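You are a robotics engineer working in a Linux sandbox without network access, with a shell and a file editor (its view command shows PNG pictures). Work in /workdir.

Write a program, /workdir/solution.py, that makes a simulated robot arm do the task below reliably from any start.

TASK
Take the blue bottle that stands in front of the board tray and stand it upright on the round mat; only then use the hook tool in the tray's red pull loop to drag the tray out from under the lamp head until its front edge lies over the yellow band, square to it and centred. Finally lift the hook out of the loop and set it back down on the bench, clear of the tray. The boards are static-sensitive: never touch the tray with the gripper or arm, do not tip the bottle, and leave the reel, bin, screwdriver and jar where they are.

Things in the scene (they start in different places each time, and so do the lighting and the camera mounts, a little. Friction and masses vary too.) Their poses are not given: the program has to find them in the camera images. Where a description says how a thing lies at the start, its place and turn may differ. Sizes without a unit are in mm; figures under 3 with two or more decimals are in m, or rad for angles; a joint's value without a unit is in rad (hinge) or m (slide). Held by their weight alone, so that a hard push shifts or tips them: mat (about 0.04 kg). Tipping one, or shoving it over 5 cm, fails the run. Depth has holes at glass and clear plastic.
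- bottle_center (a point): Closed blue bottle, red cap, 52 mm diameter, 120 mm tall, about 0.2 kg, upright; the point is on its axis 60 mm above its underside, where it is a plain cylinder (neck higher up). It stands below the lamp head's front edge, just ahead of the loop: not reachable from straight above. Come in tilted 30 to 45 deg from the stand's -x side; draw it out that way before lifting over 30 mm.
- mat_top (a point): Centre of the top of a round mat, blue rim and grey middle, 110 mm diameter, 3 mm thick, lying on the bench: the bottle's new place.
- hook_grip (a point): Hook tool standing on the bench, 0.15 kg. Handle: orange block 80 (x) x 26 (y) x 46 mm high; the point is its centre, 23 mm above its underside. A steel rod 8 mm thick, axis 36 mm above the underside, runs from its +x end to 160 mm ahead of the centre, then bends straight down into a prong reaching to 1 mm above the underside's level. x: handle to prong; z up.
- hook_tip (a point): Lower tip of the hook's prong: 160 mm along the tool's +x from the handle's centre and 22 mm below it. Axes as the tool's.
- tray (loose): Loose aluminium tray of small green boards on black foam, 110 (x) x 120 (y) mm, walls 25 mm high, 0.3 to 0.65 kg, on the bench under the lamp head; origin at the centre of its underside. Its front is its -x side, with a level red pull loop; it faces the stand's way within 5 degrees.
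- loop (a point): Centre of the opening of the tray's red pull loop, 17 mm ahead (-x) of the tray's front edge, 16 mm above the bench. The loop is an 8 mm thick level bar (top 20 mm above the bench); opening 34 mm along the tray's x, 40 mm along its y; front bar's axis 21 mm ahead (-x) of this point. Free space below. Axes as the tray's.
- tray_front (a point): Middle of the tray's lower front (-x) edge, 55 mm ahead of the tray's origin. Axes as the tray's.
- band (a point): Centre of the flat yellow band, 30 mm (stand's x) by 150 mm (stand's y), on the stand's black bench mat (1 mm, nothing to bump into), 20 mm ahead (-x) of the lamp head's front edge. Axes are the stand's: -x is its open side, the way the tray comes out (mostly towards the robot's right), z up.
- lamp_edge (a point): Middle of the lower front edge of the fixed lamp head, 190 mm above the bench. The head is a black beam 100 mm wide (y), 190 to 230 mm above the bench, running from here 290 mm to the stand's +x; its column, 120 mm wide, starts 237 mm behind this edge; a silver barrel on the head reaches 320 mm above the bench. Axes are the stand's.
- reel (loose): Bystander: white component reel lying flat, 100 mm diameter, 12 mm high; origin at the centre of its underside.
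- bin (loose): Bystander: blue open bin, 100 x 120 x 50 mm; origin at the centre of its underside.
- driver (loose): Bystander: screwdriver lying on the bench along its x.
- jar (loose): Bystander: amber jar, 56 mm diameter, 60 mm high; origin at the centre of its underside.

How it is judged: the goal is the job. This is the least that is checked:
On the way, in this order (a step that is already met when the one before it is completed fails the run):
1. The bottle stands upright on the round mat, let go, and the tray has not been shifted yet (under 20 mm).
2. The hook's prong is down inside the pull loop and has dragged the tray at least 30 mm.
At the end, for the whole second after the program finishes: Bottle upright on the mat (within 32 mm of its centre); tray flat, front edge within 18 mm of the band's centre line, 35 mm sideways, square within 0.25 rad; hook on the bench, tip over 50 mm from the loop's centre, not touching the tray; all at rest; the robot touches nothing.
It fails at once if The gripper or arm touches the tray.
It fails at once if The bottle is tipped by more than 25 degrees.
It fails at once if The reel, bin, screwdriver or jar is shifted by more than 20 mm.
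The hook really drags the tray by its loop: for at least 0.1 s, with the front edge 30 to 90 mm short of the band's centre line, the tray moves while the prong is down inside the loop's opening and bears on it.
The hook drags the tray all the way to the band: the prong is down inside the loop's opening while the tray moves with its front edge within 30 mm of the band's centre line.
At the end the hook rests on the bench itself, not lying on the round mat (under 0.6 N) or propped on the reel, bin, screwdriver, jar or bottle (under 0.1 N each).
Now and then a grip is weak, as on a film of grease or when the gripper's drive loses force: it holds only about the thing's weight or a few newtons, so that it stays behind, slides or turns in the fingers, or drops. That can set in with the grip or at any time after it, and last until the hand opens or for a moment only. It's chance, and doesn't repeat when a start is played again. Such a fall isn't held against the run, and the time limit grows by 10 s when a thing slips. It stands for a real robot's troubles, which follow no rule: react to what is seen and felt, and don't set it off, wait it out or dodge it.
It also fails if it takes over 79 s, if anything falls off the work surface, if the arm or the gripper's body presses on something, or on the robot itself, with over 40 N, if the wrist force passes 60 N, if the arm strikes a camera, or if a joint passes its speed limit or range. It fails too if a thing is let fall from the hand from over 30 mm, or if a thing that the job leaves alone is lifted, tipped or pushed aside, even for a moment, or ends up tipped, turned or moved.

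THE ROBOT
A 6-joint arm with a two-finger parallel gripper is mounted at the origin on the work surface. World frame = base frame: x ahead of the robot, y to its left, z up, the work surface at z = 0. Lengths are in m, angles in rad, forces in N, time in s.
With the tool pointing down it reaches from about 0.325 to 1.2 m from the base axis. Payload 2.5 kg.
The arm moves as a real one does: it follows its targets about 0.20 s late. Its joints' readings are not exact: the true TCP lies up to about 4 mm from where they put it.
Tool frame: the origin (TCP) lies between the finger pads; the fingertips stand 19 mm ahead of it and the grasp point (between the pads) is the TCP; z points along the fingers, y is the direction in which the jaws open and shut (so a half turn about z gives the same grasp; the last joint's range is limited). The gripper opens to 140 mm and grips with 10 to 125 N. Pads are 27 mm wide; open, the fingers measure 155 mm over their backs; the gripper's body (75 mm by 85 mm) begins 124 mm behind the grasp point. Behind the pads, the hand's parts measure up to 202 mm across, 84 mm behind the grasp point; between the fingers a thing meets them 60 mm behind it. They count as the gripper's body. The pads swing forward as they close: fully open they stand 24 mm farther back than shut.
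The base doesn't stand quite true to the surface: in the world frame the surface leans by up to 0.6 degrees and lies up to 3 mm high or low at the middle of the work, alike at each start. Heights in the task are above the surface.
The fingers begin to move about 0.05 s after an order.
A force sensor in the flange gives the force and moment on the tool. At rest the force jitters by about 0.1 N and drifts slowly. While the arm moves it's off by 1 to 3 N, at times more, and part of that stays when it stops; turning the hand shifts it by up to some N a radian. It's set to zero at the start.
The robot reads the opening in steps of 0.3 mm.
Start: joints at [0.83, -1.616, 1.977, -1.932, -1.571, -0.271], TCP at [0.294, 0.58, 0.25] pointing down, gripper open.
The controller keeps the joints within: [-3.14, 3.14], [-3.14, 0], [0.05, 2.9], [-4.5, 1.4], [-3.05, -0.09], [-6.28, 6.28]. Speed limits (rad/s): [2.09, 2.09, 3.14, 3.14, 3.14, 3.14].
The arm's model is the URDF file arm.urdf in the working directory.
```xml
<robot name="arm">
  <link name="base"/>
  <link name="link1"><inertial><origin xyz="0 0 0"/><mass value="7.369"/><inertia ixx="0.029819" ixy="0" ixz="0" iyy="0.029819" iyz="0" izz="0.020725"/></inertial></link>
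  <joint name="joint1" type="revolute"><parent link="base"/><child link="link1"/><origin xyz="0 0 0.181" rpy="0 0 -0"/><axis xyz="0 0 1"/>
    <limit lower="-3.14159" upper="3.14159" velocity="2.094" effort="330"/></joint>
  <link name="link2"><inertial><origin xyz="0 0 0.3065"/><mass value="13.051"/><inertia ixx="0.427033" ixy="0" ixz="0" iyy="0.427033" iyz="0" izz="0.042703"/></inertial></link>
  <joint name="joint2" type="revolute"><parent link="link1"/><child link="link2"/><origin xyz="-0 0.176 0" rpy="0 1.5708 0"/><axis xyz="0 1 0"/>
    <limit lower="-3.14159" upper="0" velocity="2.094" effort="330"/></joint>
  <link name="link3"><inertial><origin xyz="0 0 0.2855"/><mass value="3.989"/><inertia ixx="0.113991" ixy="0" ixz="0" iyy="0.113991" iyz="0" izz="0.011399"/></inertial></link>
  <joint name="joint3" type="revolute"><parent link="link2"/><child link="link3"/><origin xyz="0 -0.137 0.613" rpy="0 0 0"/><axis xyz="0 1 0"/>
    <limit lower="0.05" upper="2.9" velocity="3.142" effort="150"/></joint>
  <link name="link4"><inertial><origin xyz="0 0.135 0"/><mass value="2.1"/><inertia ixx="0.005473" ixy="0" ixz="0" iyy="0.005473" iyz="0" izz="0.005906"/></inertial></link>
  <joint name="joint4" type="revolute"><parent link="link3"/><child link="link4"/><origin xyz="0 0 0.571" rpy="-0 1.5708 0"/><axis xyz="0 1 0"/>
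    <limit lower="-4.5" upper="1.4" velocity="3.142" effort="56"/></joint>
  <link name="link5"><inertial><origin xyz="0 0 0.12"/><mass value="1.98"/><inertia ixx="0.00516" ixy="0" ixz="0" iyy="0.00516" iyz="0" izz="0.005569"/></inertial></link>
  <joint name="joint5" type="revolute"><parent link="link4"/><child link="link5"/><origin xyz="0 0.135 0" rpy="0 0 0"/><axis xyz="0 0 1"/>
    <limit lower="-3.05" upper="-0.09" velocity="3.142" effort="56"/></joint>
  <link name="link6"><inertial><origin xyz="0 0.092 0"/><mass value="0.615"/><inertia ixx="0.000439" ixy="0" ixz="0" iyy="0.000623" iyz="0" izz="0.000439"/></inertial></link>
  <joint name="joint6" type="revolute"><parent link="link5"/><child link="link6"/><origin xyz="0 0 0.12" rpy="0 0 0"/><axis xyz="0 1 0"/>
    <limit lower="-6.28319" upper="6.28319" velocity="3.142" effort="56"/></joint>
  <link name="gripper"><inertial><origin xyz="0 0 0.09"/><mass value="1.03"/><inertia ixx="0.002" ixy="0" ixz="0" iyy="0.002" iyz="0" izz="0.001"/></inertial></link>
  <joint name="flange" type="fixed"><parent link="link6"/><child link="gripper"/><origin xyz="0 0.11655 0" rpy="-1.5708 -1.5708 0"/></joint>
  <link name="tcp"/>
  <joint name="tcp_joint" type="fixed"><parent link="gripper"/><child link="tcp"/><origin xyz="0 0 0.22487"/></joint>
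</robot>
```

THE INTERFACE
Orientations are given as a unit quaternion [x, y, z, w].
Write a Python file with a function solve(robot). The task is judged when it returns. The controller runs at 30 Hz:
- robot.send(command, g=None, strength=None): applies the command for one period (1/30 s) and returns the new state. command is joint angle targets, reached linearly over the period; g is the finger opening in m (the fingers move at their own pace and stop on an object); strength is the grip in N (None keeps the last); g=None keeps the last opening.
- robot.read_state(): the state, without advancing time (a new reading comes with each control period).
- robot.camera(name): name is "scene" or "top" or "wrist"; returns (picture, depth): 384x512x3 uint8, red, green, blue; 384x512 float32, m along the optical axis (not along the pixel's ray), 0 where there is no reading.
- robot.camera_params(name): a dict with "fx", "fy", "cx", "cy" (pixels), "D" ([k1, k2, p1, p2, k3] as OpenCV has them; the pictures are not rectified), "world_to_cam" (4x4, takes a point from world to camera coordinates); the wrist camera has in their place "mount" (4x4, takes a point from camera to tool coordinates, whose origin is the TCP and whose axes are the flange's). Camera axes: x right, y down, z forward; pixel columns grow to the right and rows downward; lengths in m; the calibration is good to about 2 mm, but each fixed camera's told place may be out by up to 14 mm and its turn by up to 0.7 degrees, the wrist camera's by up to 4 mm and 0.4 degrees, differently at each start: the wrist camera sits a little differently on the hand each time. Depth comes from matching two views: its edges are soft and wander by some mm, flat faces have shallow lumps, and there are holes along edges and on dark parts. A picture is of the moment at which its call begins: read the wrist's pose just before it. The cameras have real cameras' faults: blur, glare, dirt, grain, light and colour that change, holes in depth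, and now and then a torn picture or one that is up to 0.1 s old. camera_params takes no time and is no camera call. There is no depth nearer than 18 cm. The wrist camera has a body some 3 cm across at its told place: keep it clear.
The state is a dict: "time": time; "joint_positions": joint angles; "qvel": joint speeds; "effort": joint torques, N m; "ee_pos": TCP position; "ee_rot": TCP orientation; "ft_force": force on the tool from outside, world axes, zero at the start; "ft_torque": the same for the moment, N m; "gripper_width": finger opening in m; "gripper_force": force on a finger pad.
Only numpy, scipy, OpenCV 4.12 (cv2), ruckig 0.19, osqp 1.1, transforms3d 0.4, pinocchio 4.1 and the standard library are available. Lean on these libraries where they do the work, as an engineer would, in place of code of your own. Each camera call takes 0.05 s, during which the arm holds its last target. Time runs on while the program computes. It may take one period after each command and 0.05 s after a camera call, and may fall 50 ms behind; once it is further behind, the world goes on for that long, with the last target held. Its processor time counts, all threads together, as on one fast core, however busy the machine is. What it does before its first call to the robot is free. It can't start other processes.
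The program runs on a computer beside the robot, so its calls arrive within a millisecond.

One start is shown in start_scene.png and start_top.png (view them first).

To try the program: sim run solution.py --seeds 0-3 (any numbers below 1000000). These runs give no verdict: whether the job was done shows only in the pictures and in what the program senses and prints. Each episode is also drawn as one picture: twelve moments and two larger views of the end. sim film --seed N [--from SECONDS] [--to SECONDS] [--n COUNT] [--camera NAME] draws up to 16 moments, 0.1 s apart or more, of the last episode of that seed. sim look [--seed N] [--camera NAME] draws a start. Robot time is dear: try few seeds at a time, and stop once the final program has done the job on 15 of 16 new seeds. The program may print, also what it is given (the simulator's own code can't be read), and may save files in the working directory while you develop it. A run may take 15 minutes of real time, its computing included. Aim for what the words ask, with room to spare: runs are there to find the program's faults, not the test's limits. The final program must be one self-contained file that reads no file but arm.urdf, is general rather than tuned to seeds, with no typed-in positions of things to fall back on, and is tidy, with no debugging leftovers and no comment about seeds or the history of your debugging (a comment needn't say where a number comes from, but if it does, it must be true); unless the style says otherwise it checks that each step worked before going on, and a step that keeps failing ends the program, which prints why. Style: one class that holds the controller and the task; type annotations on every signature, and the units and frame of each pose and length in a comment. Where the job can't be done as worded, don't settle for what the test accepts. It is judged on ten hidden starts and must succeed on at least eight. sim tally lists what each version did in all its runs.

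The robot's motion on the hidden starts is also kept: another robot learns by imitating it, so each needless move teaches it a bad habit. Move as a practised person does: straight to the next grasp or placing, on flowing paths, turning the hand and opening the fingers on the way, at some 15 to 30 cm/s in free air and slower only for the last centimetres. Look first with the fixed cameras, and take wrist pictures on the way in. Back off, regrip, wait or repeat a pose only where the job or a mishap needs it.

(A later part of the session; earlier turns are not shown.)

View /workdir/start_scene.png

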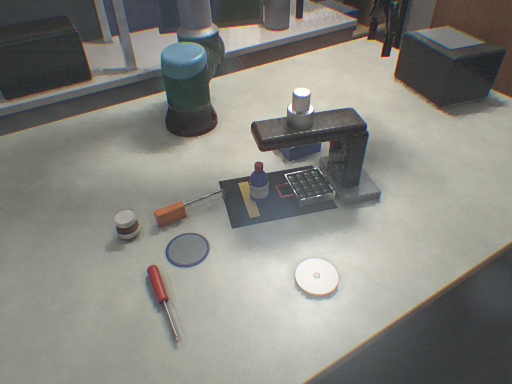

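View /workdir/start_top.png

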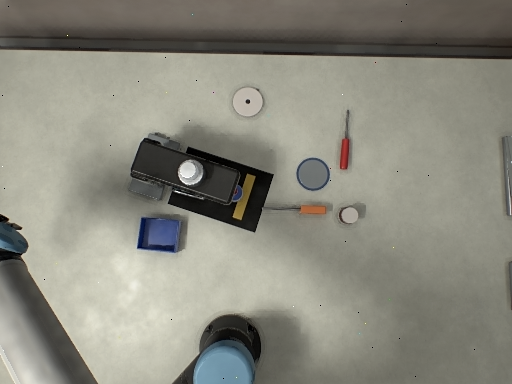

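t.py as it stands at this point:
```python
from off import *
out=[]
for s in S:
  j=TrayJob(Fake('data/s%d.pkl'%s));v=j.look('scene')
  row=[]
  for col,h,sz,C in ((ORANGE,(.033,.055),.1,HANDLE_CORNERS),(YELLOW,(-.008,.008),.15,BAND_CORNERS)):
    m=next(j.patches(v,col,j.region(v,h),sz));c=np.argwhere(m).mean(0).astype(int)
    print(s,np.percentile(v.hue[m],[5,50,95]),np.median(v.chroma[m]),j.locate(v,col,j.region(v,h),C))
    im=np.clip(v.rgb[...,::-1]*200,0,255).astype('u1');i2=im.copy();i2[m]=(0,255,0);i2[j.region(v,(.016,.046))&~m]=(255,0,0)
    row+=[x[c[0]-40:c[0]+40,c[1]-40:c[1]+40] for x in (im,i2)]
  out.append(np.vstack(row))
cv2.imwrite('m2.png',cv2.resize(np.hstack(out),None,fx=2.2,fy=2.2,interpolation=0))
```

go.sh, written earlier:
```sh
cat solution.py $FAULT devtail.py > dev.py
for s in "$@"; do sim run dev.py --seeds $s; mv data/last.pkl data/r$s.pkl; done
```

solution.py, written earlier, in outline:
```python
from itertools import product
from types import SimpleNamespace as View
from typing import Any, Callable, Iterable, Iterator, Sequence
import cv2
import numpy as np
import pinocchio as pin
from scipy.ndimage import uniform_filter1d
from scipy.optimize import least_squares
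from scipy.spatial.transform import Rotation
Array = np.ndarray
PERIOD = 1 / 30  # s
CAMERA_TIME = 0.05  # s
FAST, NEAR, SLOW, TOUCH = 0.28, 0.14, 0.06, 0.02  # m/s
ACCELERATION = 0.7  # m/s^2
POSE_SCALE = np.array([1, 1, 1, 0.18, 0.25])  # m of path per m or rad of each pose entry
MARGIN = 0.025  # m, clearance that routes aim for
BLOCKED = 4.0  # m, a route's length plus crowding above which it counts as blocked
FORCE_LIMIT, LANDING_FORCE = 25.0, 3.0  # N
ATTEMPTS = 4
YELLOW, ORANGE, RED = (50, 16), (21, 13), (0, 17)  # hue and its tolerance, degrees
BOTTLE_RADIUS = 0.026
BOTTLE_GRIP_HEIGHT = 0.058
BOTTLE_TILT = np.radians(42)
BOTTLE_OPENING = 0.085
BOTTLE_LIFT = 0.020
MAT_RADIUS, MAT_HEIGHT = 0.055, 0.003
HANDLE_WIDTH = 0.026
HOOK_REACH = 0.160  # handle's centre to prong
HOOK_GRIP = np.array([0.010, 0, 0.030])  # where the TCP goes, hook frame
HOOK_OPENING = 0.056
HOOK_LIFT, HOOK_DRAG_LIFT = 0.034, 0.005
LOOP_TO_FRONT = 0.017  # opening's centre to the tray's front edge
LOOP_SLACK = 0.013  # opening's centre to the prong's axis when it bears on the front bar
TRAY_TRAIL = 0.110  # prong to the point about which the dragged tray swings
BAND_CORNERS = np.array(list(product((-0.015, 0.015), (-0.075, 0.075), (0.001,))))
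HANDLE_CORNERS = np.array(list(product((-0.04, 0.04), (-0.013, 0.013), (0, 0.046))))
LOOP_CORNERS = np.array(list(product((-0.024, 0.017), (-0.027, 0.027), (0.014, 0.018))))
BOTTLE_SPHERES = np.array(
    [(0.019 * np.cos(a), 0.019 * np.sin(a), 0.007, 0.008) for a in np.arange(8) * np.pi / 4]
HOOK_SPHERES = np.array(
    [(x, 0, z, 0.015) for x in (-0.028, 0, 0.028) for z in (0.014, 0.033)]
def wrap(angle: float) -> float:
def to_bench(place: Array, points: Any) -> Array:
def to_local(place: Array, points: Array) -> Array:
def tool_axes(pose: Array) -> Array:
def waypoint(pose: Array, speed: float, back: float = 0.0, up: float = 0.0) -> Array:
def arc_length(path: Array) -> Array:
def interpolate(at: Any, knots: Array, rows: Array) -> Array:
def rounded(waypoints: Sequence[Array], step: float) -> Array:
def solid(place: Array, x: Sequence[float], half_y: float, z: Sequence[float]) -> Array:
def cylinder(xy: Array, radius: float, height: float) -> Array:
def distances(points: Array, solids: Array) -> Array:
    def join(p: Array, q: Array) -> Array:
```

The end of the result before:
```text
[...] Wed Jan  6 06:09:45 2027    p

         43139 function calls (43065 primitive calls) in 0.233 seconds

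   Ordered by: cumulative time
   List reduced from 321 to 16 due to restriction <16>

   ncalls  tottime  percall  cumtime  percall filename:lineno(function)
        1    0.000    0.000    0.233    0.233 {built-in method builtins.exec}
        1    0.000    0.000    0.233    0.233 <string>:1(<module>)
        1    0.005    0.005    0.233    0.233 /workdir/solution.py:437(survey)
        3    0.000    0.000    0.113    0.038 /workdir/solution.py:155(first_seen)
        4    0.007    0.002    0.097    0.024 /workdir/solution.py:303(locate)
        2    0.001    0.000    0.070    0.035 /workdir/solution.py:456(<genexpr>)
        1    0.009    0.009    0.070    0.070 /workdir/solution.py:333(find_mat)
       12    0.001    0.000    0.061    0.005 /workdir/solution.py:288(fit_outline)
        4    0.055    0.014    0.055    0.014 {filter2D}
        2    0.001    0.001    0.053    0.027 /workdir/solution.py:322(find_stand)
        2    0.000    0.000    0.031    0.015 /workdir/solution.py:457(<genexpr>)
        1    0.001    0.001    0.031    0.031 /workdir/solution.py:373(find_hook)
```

```bash
cd /workdir; time bash go.sh 0; ls -t pics | head -3
```

```text
seed 0: ran (21.83 s, 0.25 s of it while the program computed)
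  peaks (forces smoothed over 0.04 s; joint_speed as a share of its limit): {'wrist_N': 46.27, 'joint_speed': 0.55}
  printed:
    0.06 survey
    0.59 take_bottle
          route len 0.800 crowd 0.000 cpu 0.010
    5.28 place_bottle
          route len 0.331 crowd 0.000 cpu 0.017
    7.79 take_hook
          route len 0.410 crowd 0.459 cpu 0.036
    11.39 pull_tray
          route len 0.359 crowd 0.073 cpu 0.011
    end 20.02
seed 0 drawn, picture: /workdir/pics/film_12_0.png
1 run
film_12_0.png
look_13.png
look_12.png

real	0m44.795s
user	0m0.042s
sys	0m0.009s
```

View /workdir/pics/film_12_0.png

```bash
cd /workdir; cat > show.py <<'E'
import pickle,sys,cv2,numpy as np
d=pickle.load(open('data/r%s.pkl'%sys.argv[1],'rb'))
t0,t1=(float(sys.argv[2]),float(sys.argv[3])) if len(sys.argv)>2 else (1,99)
I=[cv2.putText(p[0][...,::-1].copy(),'%.2f %s'%(st['time'],sg),(5,20),0,.6,(0,255,0),2) for n,st,p,_,sg in d['pics'] if n=='wrist' and t0<st['time']<t1][:20]
while len(I)%4 or not I: I.append(np.zeros((384,512,3),'u1'))
cv2.imwrite('m1.png',np.vstack([np.hstack(I[k:k+4]) for k in range(0,len(I),4)]))
T=[x for x in d['ticks'] if t0-1<x[3]['time']<t1];t=np.array([x[3]['time'] for x in T]);g=lambda k:np.array([x[3][k] for x in T])
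P=g('ee_pos');sp=np.r_[0,np.linalg.norm(np.diff(P,axis=0),axis=1)/np.diff(t)]
rows=[('speed',sp[:,None],0,.4),('z cmd/act',np.c_[[x[0][2] for x in T],P[:,2]],0,.2),('F',g('ft_force'),-10,10),('M',g('ft_torque'),-1,1),('width,gforce/1000',np.c_[g('gripper_width'),g('gripper_force')/1000],0,.14)]
im=np.full((200*len(rows),1900,3),255,'u1');X=lambda a:((a-t[0])/(t[-1]-t[0])*1890)
for s in range(int(t[0])+1,int(t[-1])+1): cv2.line(im,(int(X(s)),0),(int(X(s)),2000),(220,220,220));cv2.putText(im,str(s),(int(X(s)),30),0,.5,(0,0,0))
for i,(n,Y,lo,hi) in enumerate(rows):
    cv2.putText(im,'%s %g..%g'%(n,lo,hi),(5,200*i+14),0,.5,(0,0,0));cv2.line(im,(0,200*i),(1900,200*i),(0,0,0));cv2.line(im,(0,200*i+100),(1900,200*i+100),(220,220,220))
    for y,c in zip(Y.T,[(0,0,255),(0,160,0),(255,0,0)]): cv2.polylines(im,[np.c_[X(t),200*i+200-np.clip((y-lo)/(hi-lo),0,1)*200].astype(int)],False,c)
cv2.imwrite('m2.png',im)
E
python3 show.py 0
```

View /workdir/m1.png

View /workdir/m2.png

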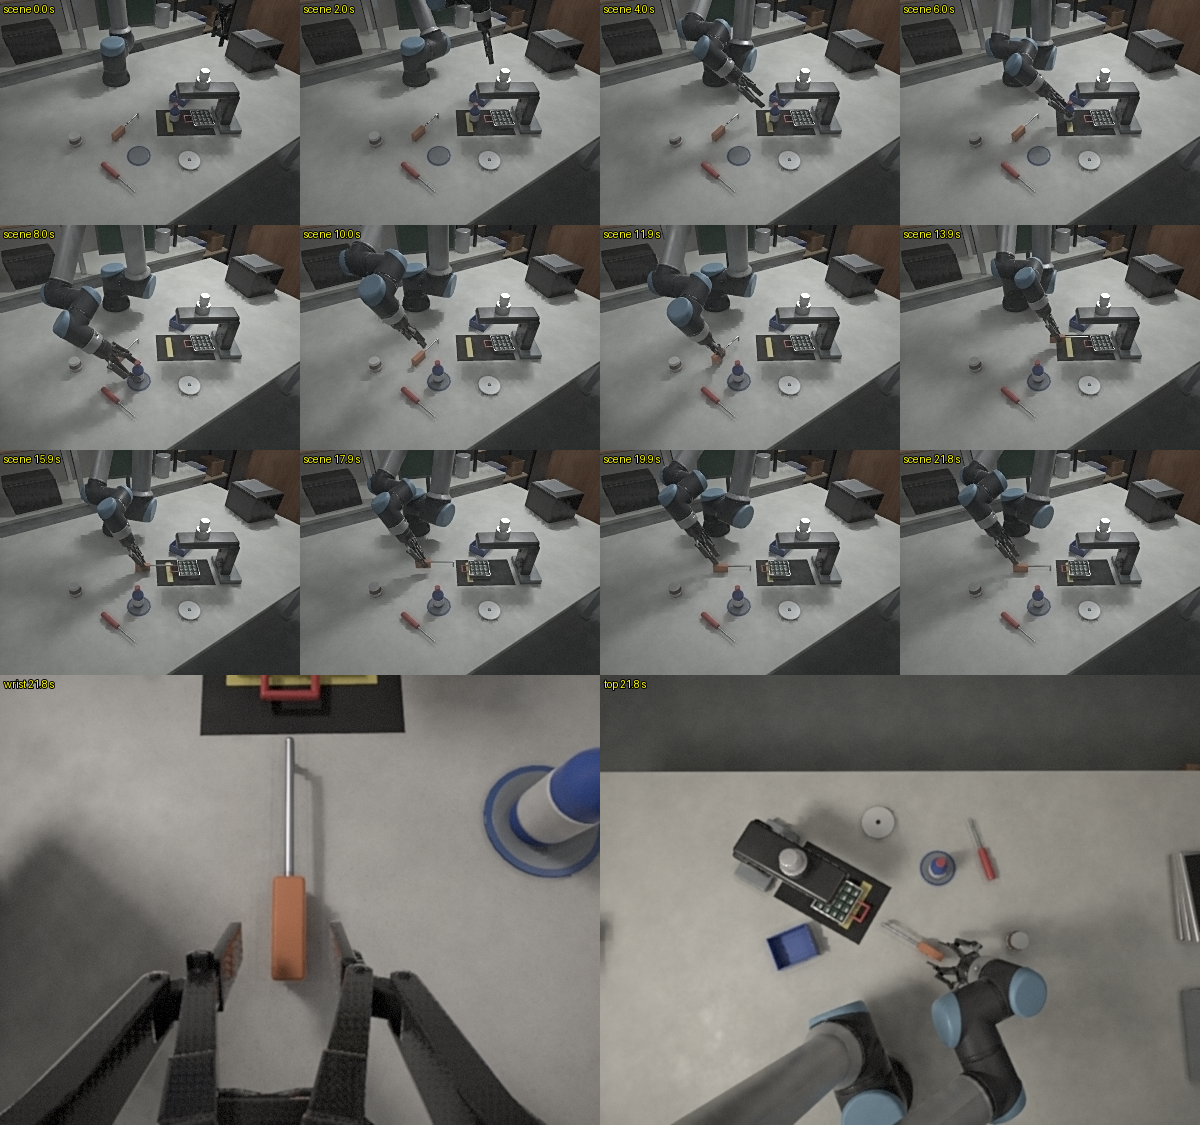

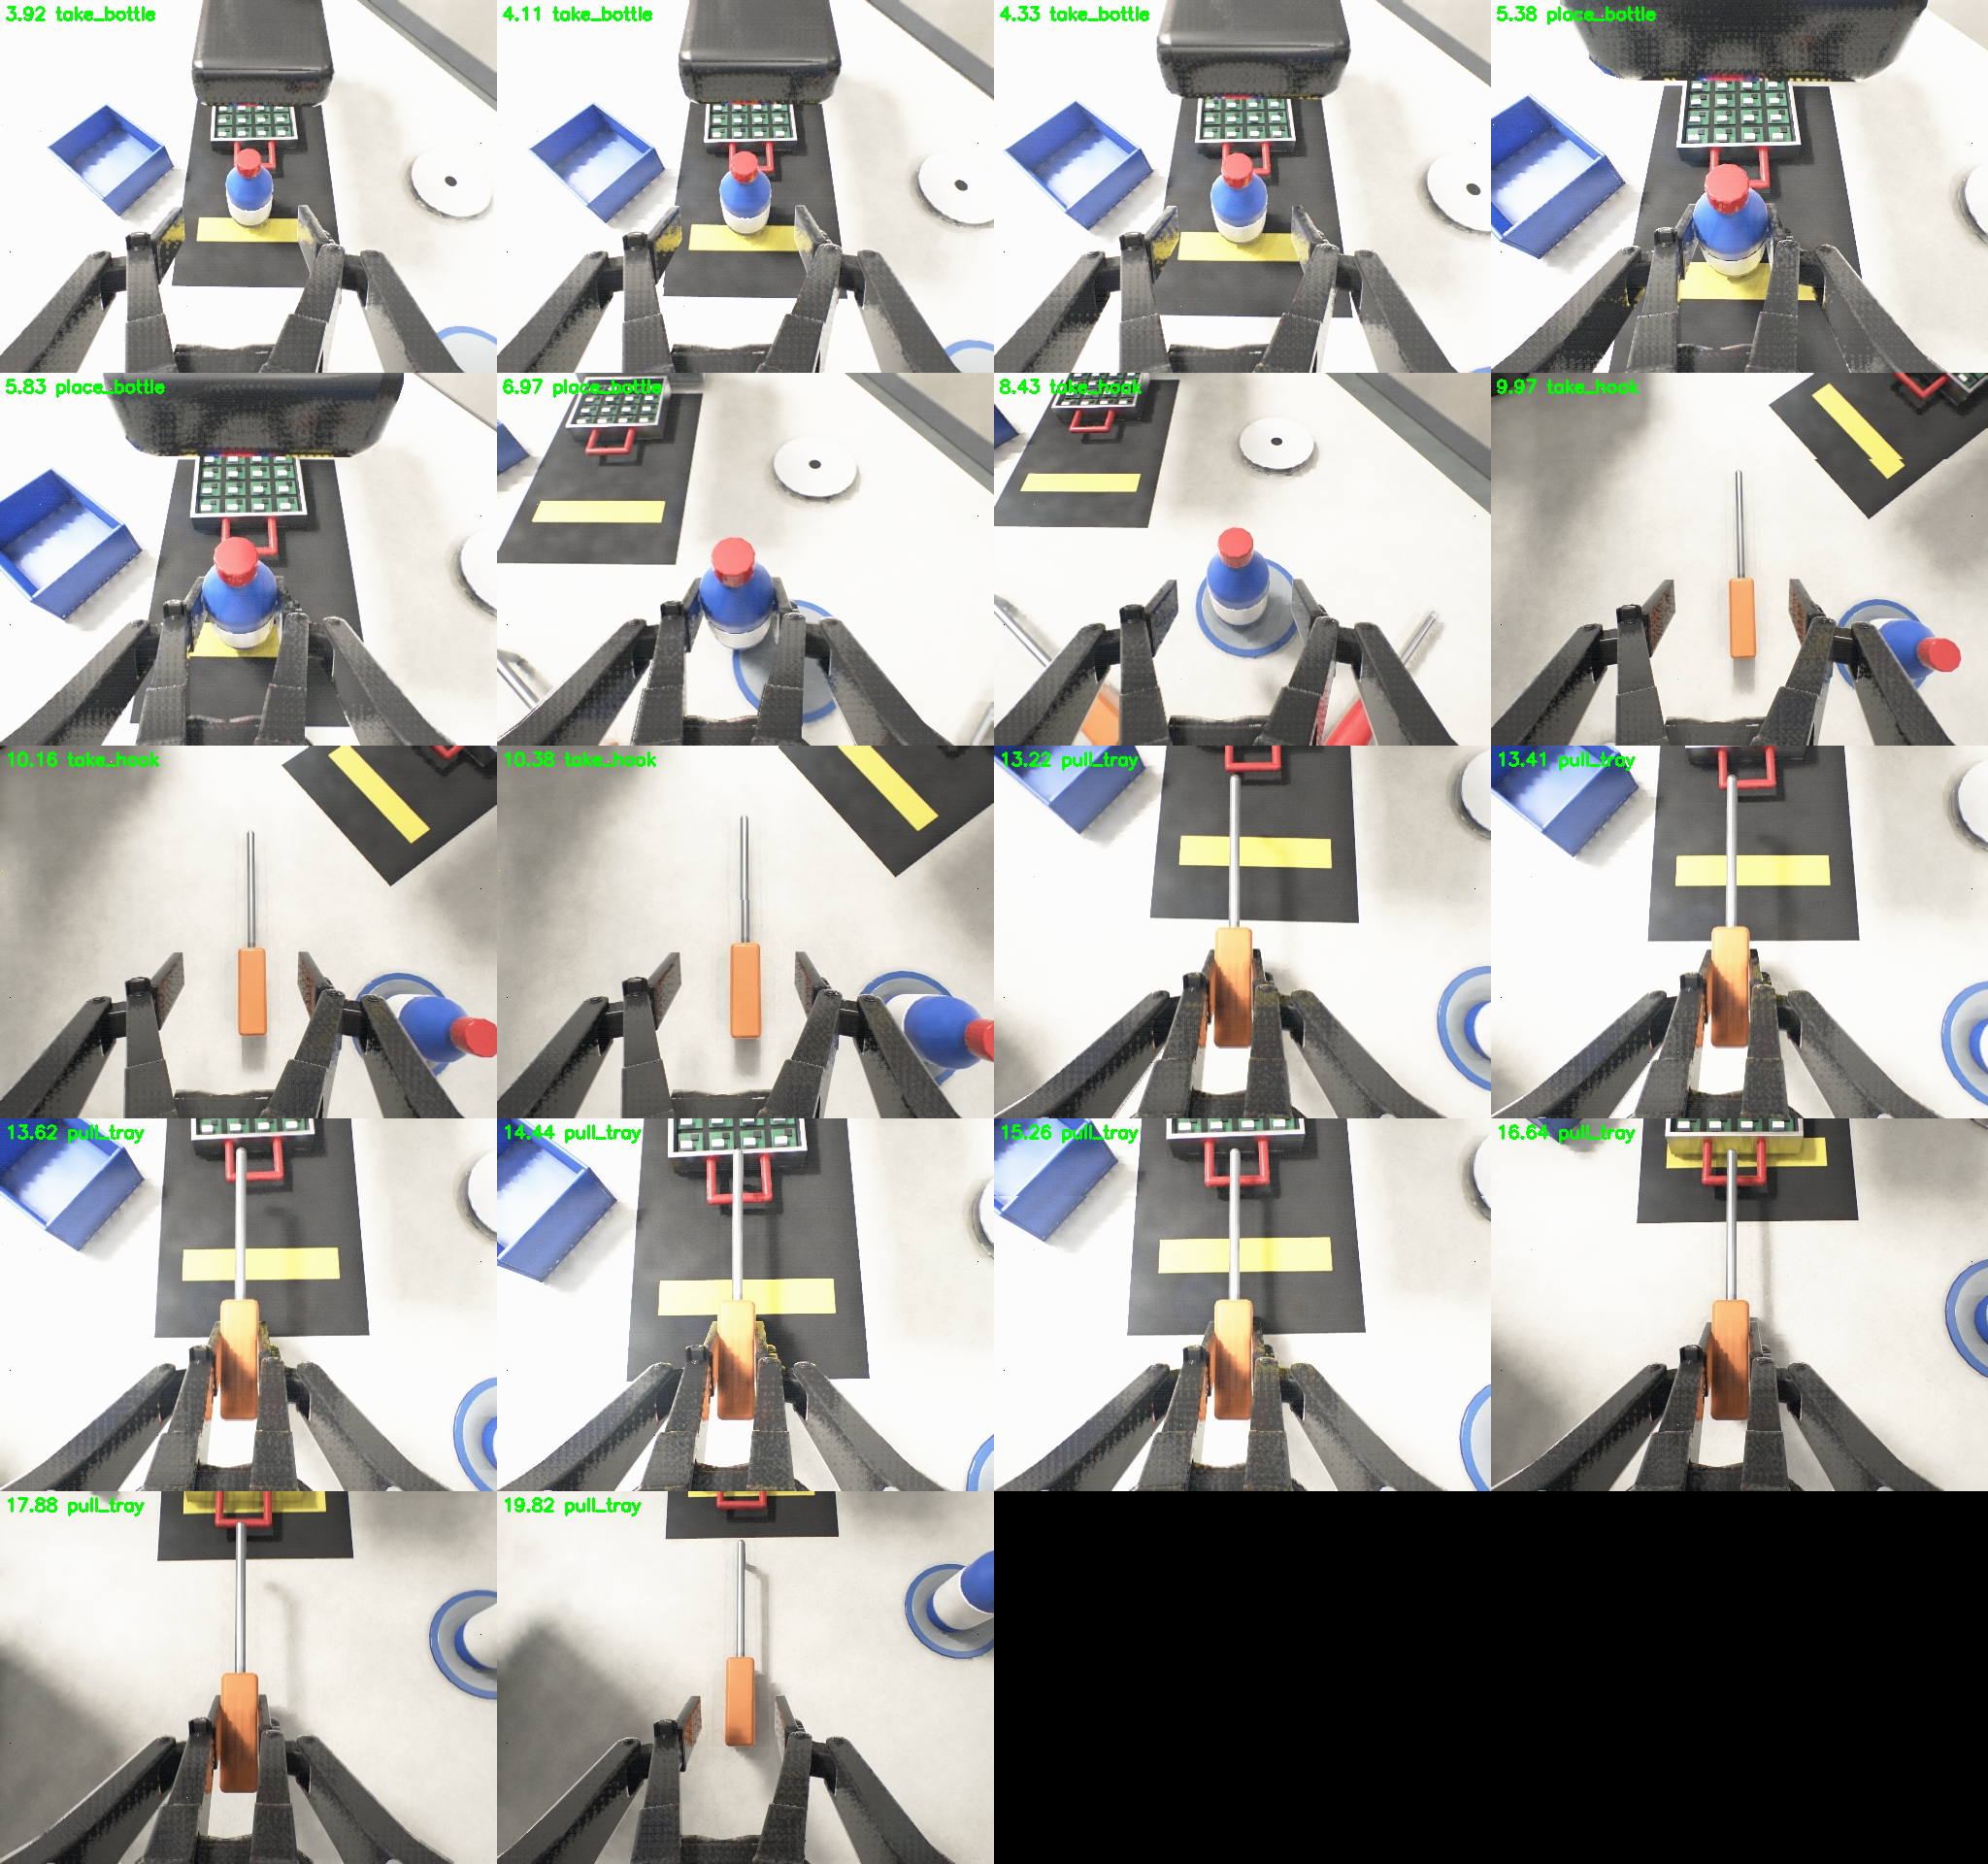

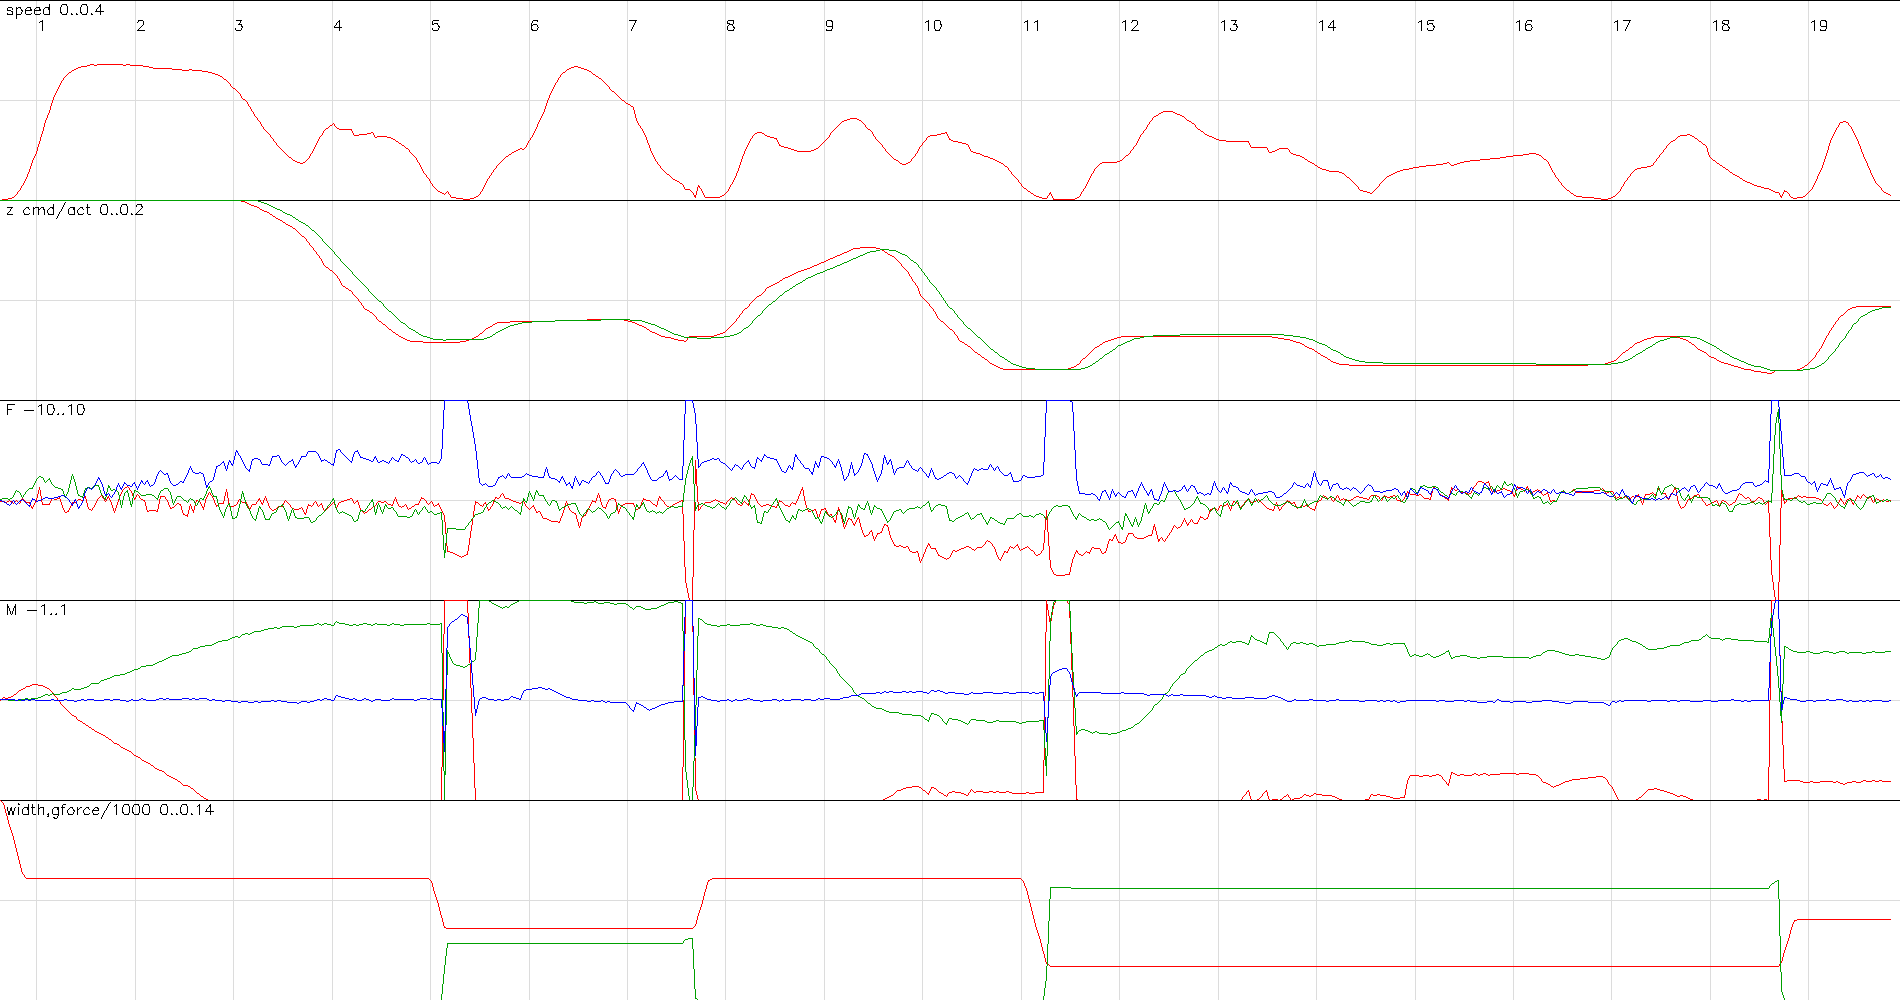

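```bash
cd /workdir; cat > tr.py <<'E'
import pickle,sys,numpy as np
np.set_printoptions(precision=2,suppress=True,linewidth=200)
d=pickle.load(open('data/r%s.pkl'%sys.argv[1],'rb'));a=list(map(float,sys.argv[2:]))
for t0,t1 in zip(a[::2],a[1::2]):
  for p,q,g,s,sg,fl in d['ticks']:
    if t0<s['time']<t1: print('%.2f cmdz %.2f z %.2f w %.1f gf %.0f'%(s['time'],p[2]*1e3,((d['job']['level']@s['ee_pos'])[2]-fl)*1e3,s['gripper_width']*1e3,s['gripper_force']),s['ft_force'],s['ft_torque'])
  print()
E
python3 tr.py 0 4.95 5.6 7.4 7.8 11.1 11.7 18.4 18.8
cat > rep.py <<'E'
import pickle,sys,time,numpy as np,cv2
from solution import *
np.set_printoptions(precision=4,suppress=True,linewidth=200)
class Rep:
    def __init__(s,n): s.d=pickle.load(open('data/r%s.pkl'%n,'rb'));s.i=0
    def read_state(s): return s.d['pics'][s.i][1]
    def camera_params(s,n): return s.d['params'][n]
    def camera(s,n): return s.d['pics'][s.i][2]
def views(n,cam='wrist'):
    r=Rep(n);j=TrayJob(r);vars(j).update(r.d['job'])
    for r.i,p in enumerate(r.d['pics']):
        if p[0]==cam: yield j,j.look(cam),p[4],p[1]['time']
E
cat > t.py <<'E'
from rep import *
out=[]
for j,v,sg,t in views(0):
    print('%.2f'%t,sg,'%.4f'%v.floor,'band',j.locate(v,YELLOW,j.region(v,(-.008,.008),j.stand,.1),BAND_CORNERS,j.stand[2]),'bot',j.find_bottle(v,v.tool[:2,3],.15),'hook',j.find_hook(v),'loop',j.find_loop(v,j.stand,.15),'tcp',v.tool[:3,3])
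    if round(t,2) in (4.11,5.83,6.97,10.16,13.41,13.62,15.26,17.88):
        h=cv2.applyColorMap(np.clip((v.points[...,2]+.01)/.14*255,0,255).astype('u1'),cv2.COLORMAP_TURBO);h[~v.valid]=0;out.append(h)
cv2.imwrite('m1.png',np.vstack([np.hstack(out[:4]),np.hstack(out[4:8])]))
E
python3 t.py
```

View /workdir/m1.png

```text
4.97 cmdz 58.00 z 61.16 w 84.9 gf 0 [-0.48 -1.26  3.51] [-1.34  0.76  0.01]
5.01 cmdz 58.00 z 60.34 w 82.7 gf 0 [-0.16 -1.17  3.71] [-1.33  0.75  0.01]
5.04 cmdz 58.00 z 59.72 w 75.2 gf 0 [-0.67 -1.42  3.73] [-1.33  0.75  0.  ]
5.08 cmdz 58.00 z 59.30 w 66.9 gf 0 [-0.33 -1.31  3.63] [-1.33  0.75  0.01]
5.11 cmdz 58.00 z 58.95 w 58.6 gf 0 [-0.91 -1.26  4.1 ] [-1.33  0.77  0.  ]
5.14 cmdz 58.00 z 58.69 w 50.6 gf 21 [-1.59 -5.76 21.75] [ 1.63 -1.53 -0.52]
5.17 cmdz 58.00 z 58.89 w 49.8 gf 40 [-5.2  -2.88 16.76] [1.01 0.49 0.72]
5.21 cmdz 58.00 z 58.85 w 49.8 gf 40 [-5.2  -2.87 19.01] [1.41 0.4  0.77]
5.24 cmdz 58.00 z 58.83 w 49.8 gf 40 [-5.38 -2.85 20.11] [1.58 0.36 0.79]
5.28 cmdz 58.00 z 58.83 w 49.8 gf 40 [-5.58 -2.93 20.75] [1.72 0.34 0.82]
5.31 cmdz 58.12 z 58.82 w 49.8 gf 40 [-5.71 -2.94 21.08] [1.83 0.33 0.85]
5.34 cmdz 58.41 z 58.82 w 49.8 gf 40 [-5.59 -2.91 21.6 ] [1.86 0.33 0.85]
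5.38 cmdz 59.91 z 58.83 w 49.8 gf 40 [-5.48 -2.52 20.81] [1.76 0.35 0.82]
5.46 cmdz 62.94 z 59.00 w 49.8 gf 40 [-0.11 -1.5   5.4 ] [-1.07  0.41 -0.16]
5.49 cmdz 65.28 z 59.12 w 49.8 gf 40 [-0.43 -1.31  1.77] [-1.8   1.01  0.  ]
5.53 cmdz 67.84 z 59.55 w 49.8 gf 40 [-0.63 -1.23  1.43] [-1.79  1.03  0.03]
5.56 cmdz 70.37 z 60.46 w 49.8 gf 40 [-0.24 -0.71  1.68] [-1.77  1.02  0.02]
5.59 cmdz 72.69 z 61.74 w 49.8 gf 40 [-1.07 -0.32  1.36] [-1.77  1.    0.  ]

7.42 cmdz 62.10 z 68.92 w 49.8 gf 40 [-0.8  -0.79  1.93] [-1.79  0.97 -0.02]
7.46 cmdz 61.35 z 67.57 w 49.8 gf 40 [-0.51 -0.6   2.15] [-1.79  0.97 -0.02]
7.49 cmdz 60.64 z 66.32 w 49.8 gf 40 [-0.34 -0.73  2.48] [-1.77  0.98 -0.02]
7.53 cmdz 59.96 z 65.17 w 49.8 gf 40 [-0.13 -0.6   2.06] [-1.77  0.97 -0.02]
7.56 cmdz 59.31 z 64.13 w 49.8 gf 40 [-0.01 -0.65  2.08] [-1.76  0.97 -0.01]
7.59 cmdz 58.71 z 63.63 w 49.8 gf 42 [-8.04  1.92 37.61] [ 6.22 -0.67  1.94]
7.62 cmdz 63.63 z 63.47 w 49.8 gf 43 [-11.51   3.54  50.25] [ 9.44 -1.16  2.76]
7.66 cmdz 63.63 z 63.44 w 49.8 gf 43 [-11.88   4.35  54.96] [10.6  -1.39  2.97]
7.69 cmdz 63.63 z 63.49 w 52.1 gf 1 [ 4.   -1.04  8.44] [-0.89 -0.23 -0.55]
7.72 cmdz 63.63 z 62.83 w 59.8 gf 0 [-1.   -0.48  3.28] [-1.38  0.82  0.03]
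7.76 cmdz 63.63 z 62.59 w 68.1 gf 0 [-0.57 -0.37  3.75] [-1.35  0.8   0.03]
7.79 cmdz 63.63 z 62.65 w 76.4 gf 0 [-0.22 -0.53  3.82] [-1.33  0.77  0.01]

11.12 cmdz 30.00 z 30.94 w 58.6 gf 0 [-5.15 -1.71  2.27] [-0.93 -0.21  0.08]
11.16 cmdz 30.00 z 30.68 w 50.1 gf 0 [-5.51 -1.41  2.35] [-0.93 -0.22  0.07]
11.19 cmdz 30.00 z 30.50 w 41.8 gf 0 [-5.33 -1.34  2.38] [-0.93 -0.2   0.07]
11.22 cmdz 30.00 z 30.37 w 33.5 gf 0 [-4.94 -1.56  2.55] [-0.92 -0.21  0.08]
11.26 cmdz 30.00 z 30.27 w 25.5 gf 16 [-1.1  -1.93 19.89] [ 1.33 -0.76 -0.41]
11.29 cmdz 30.00 z 30.54 w 23.7 gf 79 [-6.7  -1.16 13.75] [0.76 0.79 0.23]
11.32 cmdz 30.00 z 30.51 w 23.7 gf 79 [-7.3  -0.74 14.91] [0.93 0.98 0.27]
11.36 cmdz 30.00 z 30.50 w 23.7 gf 79 [-7.53 -0.55 15.58] [1.06 1.1  0.28]
11.39 cmdz 30.00 z 30.50 w 23.7 gf 79 [-7.59 -0.64 16.35] [1.15 1.18 0.31]
11.43 cmdz 30.12 z 30.50 w 23.7 gf 79 [-7.57 -0.51 16.54] [1.22 1.25 0.31]
11.46 cmdz 30.44 z 30.50 w 23.7 gf 79 [-7.41 -0.52 16.52] [1.21 1.25 0.31]
11.49 cmdz 31.15 z 30.51 w 23.7 gf 79 [-7.45 -0.63 14.83] [0.95 1.02 0.28]
11.53 cmdz 32.39 z 30.55 w 23.7 gf 78 [-6.01 -1.33  9.73] [0.17 0.37 0.16]
11.56 cmdz 34.34 z 30.63 w 23.7 gf 78 [-5.02 -1.94  2.15] [-0.99 -0.34  0.03]
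11.59 cmdz 36.97 z 30.82 w 23.7 gf 78 [-5.41 -1.33  0.63] [-1.15 -0.3   0.08]
11.62 cmdz 40.10 z 31.34 w 23.7 gf 78 [-5.58 -1.65  0.61] [-1.15 -0.3   0.08]
11.66 cmdz 43.39 z 32.28 w 23.7 gf 78 [-5.1  -1.87  0.55] [-1.15 -0.31  0.07]
11.69 cmdz 46.61 z 33.65 w 23.7 gf 78 [-5.37 -2.07  0.56] [-1.16 -0.32  0.07]

18.43 cmdz 29.42 z 34.38 w 23.7 gf 78 [-0.22 -0.13  1.72] [-1.01  0.59 -0.  ]
18.46 cmdz 28.75 z 33.42 w 23.7 gf 78 [-0.03 -0.4   1.38] [-1.    0.58 -0.01]
18.49 cmdz 28.11 z 32.51 w 23.7 gf 78 [ 0.23 -0.24  1.44] [-1.    0.58 -0.01]
18.52 cmdz 27.53 z 31.67 w 23.7 gf 78 [ 0.08 -0.43  1.63] [-1.01  0.58 -0.01]
18.56 cmdz 27.02 z 30.88 w 23.7 gf 78 [-0.5  -0.22  1.93] [-1.    0.59 -0.  ]
18.59 cmdz 26.61 z 30.13 w 23.7 gf 78 [-0.17 -0.01  1.78] [-1.    0.57 -0.  ]
18.62 cmdz 26.32 z 29.47 w 23.7 gf 81 [-7.19 -0.2  22.7 ] [1.78 0.86 0.77]
18.66 cmdz 29.47 z 29.27 w 23.7 gf 83 [-10.35   7.41  48.82] [7.27 0.49 1.79]
18.69 cmdz 29.47 z 29.29 w 23.7 gf 84 [-10.56   9.02  52.81] [8.22 0.2  1.89]
18.73 cmdz 29.47 z 29.30 w 26.0 gf 6 [1.04 1.13 6.26] [-0.09 -0.22 -0.1 ]
18.76 cmdz 29.47 z 28.96 w 33.7 gf 0 [-0.35  0.09  2.48] [-0.82  0.54  0.03]
18.79 cmdz 29.47 z 28.81 w 42.0 gf 0 [0.12 0.01 2.44] [-0.8   0.52  0.01]

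0.36 survey -0.0009 band None bot None hook None loop None tcp [0.2943 0.5815 0.2466]
0.41 survey -0.0009 band None bot None hook None loop None tcp [0.2943 0.5815 0.2466]
3.92 take_bottle 0.0003 band [0.5235 0.0704 1.017 ] bot [0.5333 0.0981 0.    ] hook None loop [0.5771 0.1647 1.1296] tcp [0.488  0.029  0.1573]
4.11 take_bottle 0.0003 band None bot [0.5336 0.0977 0.    ] hook None loop [0.5764 0.1648 1.1336] tcp [0.4972 0.0438 0.1367]
4.33 take_bottle 0.0004 band [0.5112 0.0775 1.0685] bot [0.5332 0.0977 0.    ] hook None loop [0.5767 0.1636 1.1202] tcp [0.5082 0.0581 0.1137]
5.38 place_bottle 0.0006 band None bot [0.5354 0.0979 0.    ] hook None loop None tcp [0.5339 0.0974 0.0586]
5.83 place_bottle 0.0006 band None bot [0.528  0.0847 0.    ] hook None loop None tcp [0.5264 0.0848 0.0732]
6.97 place_bottle 0.0018 band [0.5292 0.0675 1.0545] bot [ 0.6096 -0.1334  0.    ] hook None loop [0.5776 0.1622 1.0964] tcp [ 0.6077 -0.1337  0.0791]
8.43 take_hook 0.0022 band [0.5287 0.0675 1.0533] bot [ 0.6315 -0.1788  0.    ] hook None loop [0.5751 0.1638 1.1155] tcp [ 0.615  -0.2022  0.0922]
9.97 take_hook 0.0015 band [0.528  0.0678 1.0326] bot None hook [ 0.484  -0.2075  1.9839] loop None tcp [ 0.471  -0.1989  0.1315]
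10.16 take_hook 0.0015 band [0.5304 0.0682 1.0617] bot [ 0.5028 -0.191   0.    ] hook [ 0.4846 -0.2073  1.9901] loop None tcp [ 0.4705 -0.1987  0.108 ]
10.38 take_hook 0.0015 band None bot [ 0.6328 -0.1772  0.    ] hook [ 0.4857 -0.2073  1.9985] loop None tcp [ 0.4747 -0.1985  0.0814]
13.22 pull_tray 0.0013 band [0.5304 0.07   1.0526] bot None hook None loop None tcp [ 0.4559 -0.0285  0.064 ]
13.41 pull_tray 0.0014 band [0.5301 0.0695 1.0575] bot None hook None loop [0.5779 0.1663 1.081 ] tcp [ 0.4627 -0.0093  0.0639]
13.62 pull_tray 0.0014 band [0.5308 0.0694 1.0578] bot None hook None loop [0.5779 0.166  1.0962] tcp [0.474  0.0092 0.0634]
14.44 pull_tray 0.0015 band None bot None hook None loop [0.5775 0.1653 1.1036] tcp [0.502  0.0365 0.037 ]
15.26 pull_tray 0.0014 band [0.5282 0.0664 1.0572] bot None hook [ 0.4726 -0.0084  1.0151] loop [0.5644 0.1446 1.0866] tcp [0.4804 0.0025 0.035 ]
16.64 pull_tray 0.0011 band [0.5295 0.0693 1.0615] bot None hook [ 0.4234 -0.0892  1.042 ] loop [0.5116 0.0609 1.0495] tcp [ 0.427  -0.0808  0.0353]
17.88 pull_tray 0.0011 band [0.5266 0.0666 1.046 ] bot [ 0.4119 -0.1359  0.    ] hook [ 0.3963 -0.1333  1.0792] loop [0.508  0.056  1.0394] tcp [ 0.4013 -0.1257  0.061 ]
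19.82 pull_tray 0.0012 band None bot None hook [ 0.3874 -0.1523  1.0437] loop None tcp [ 0.3773 -0.1663  0.0929]
```

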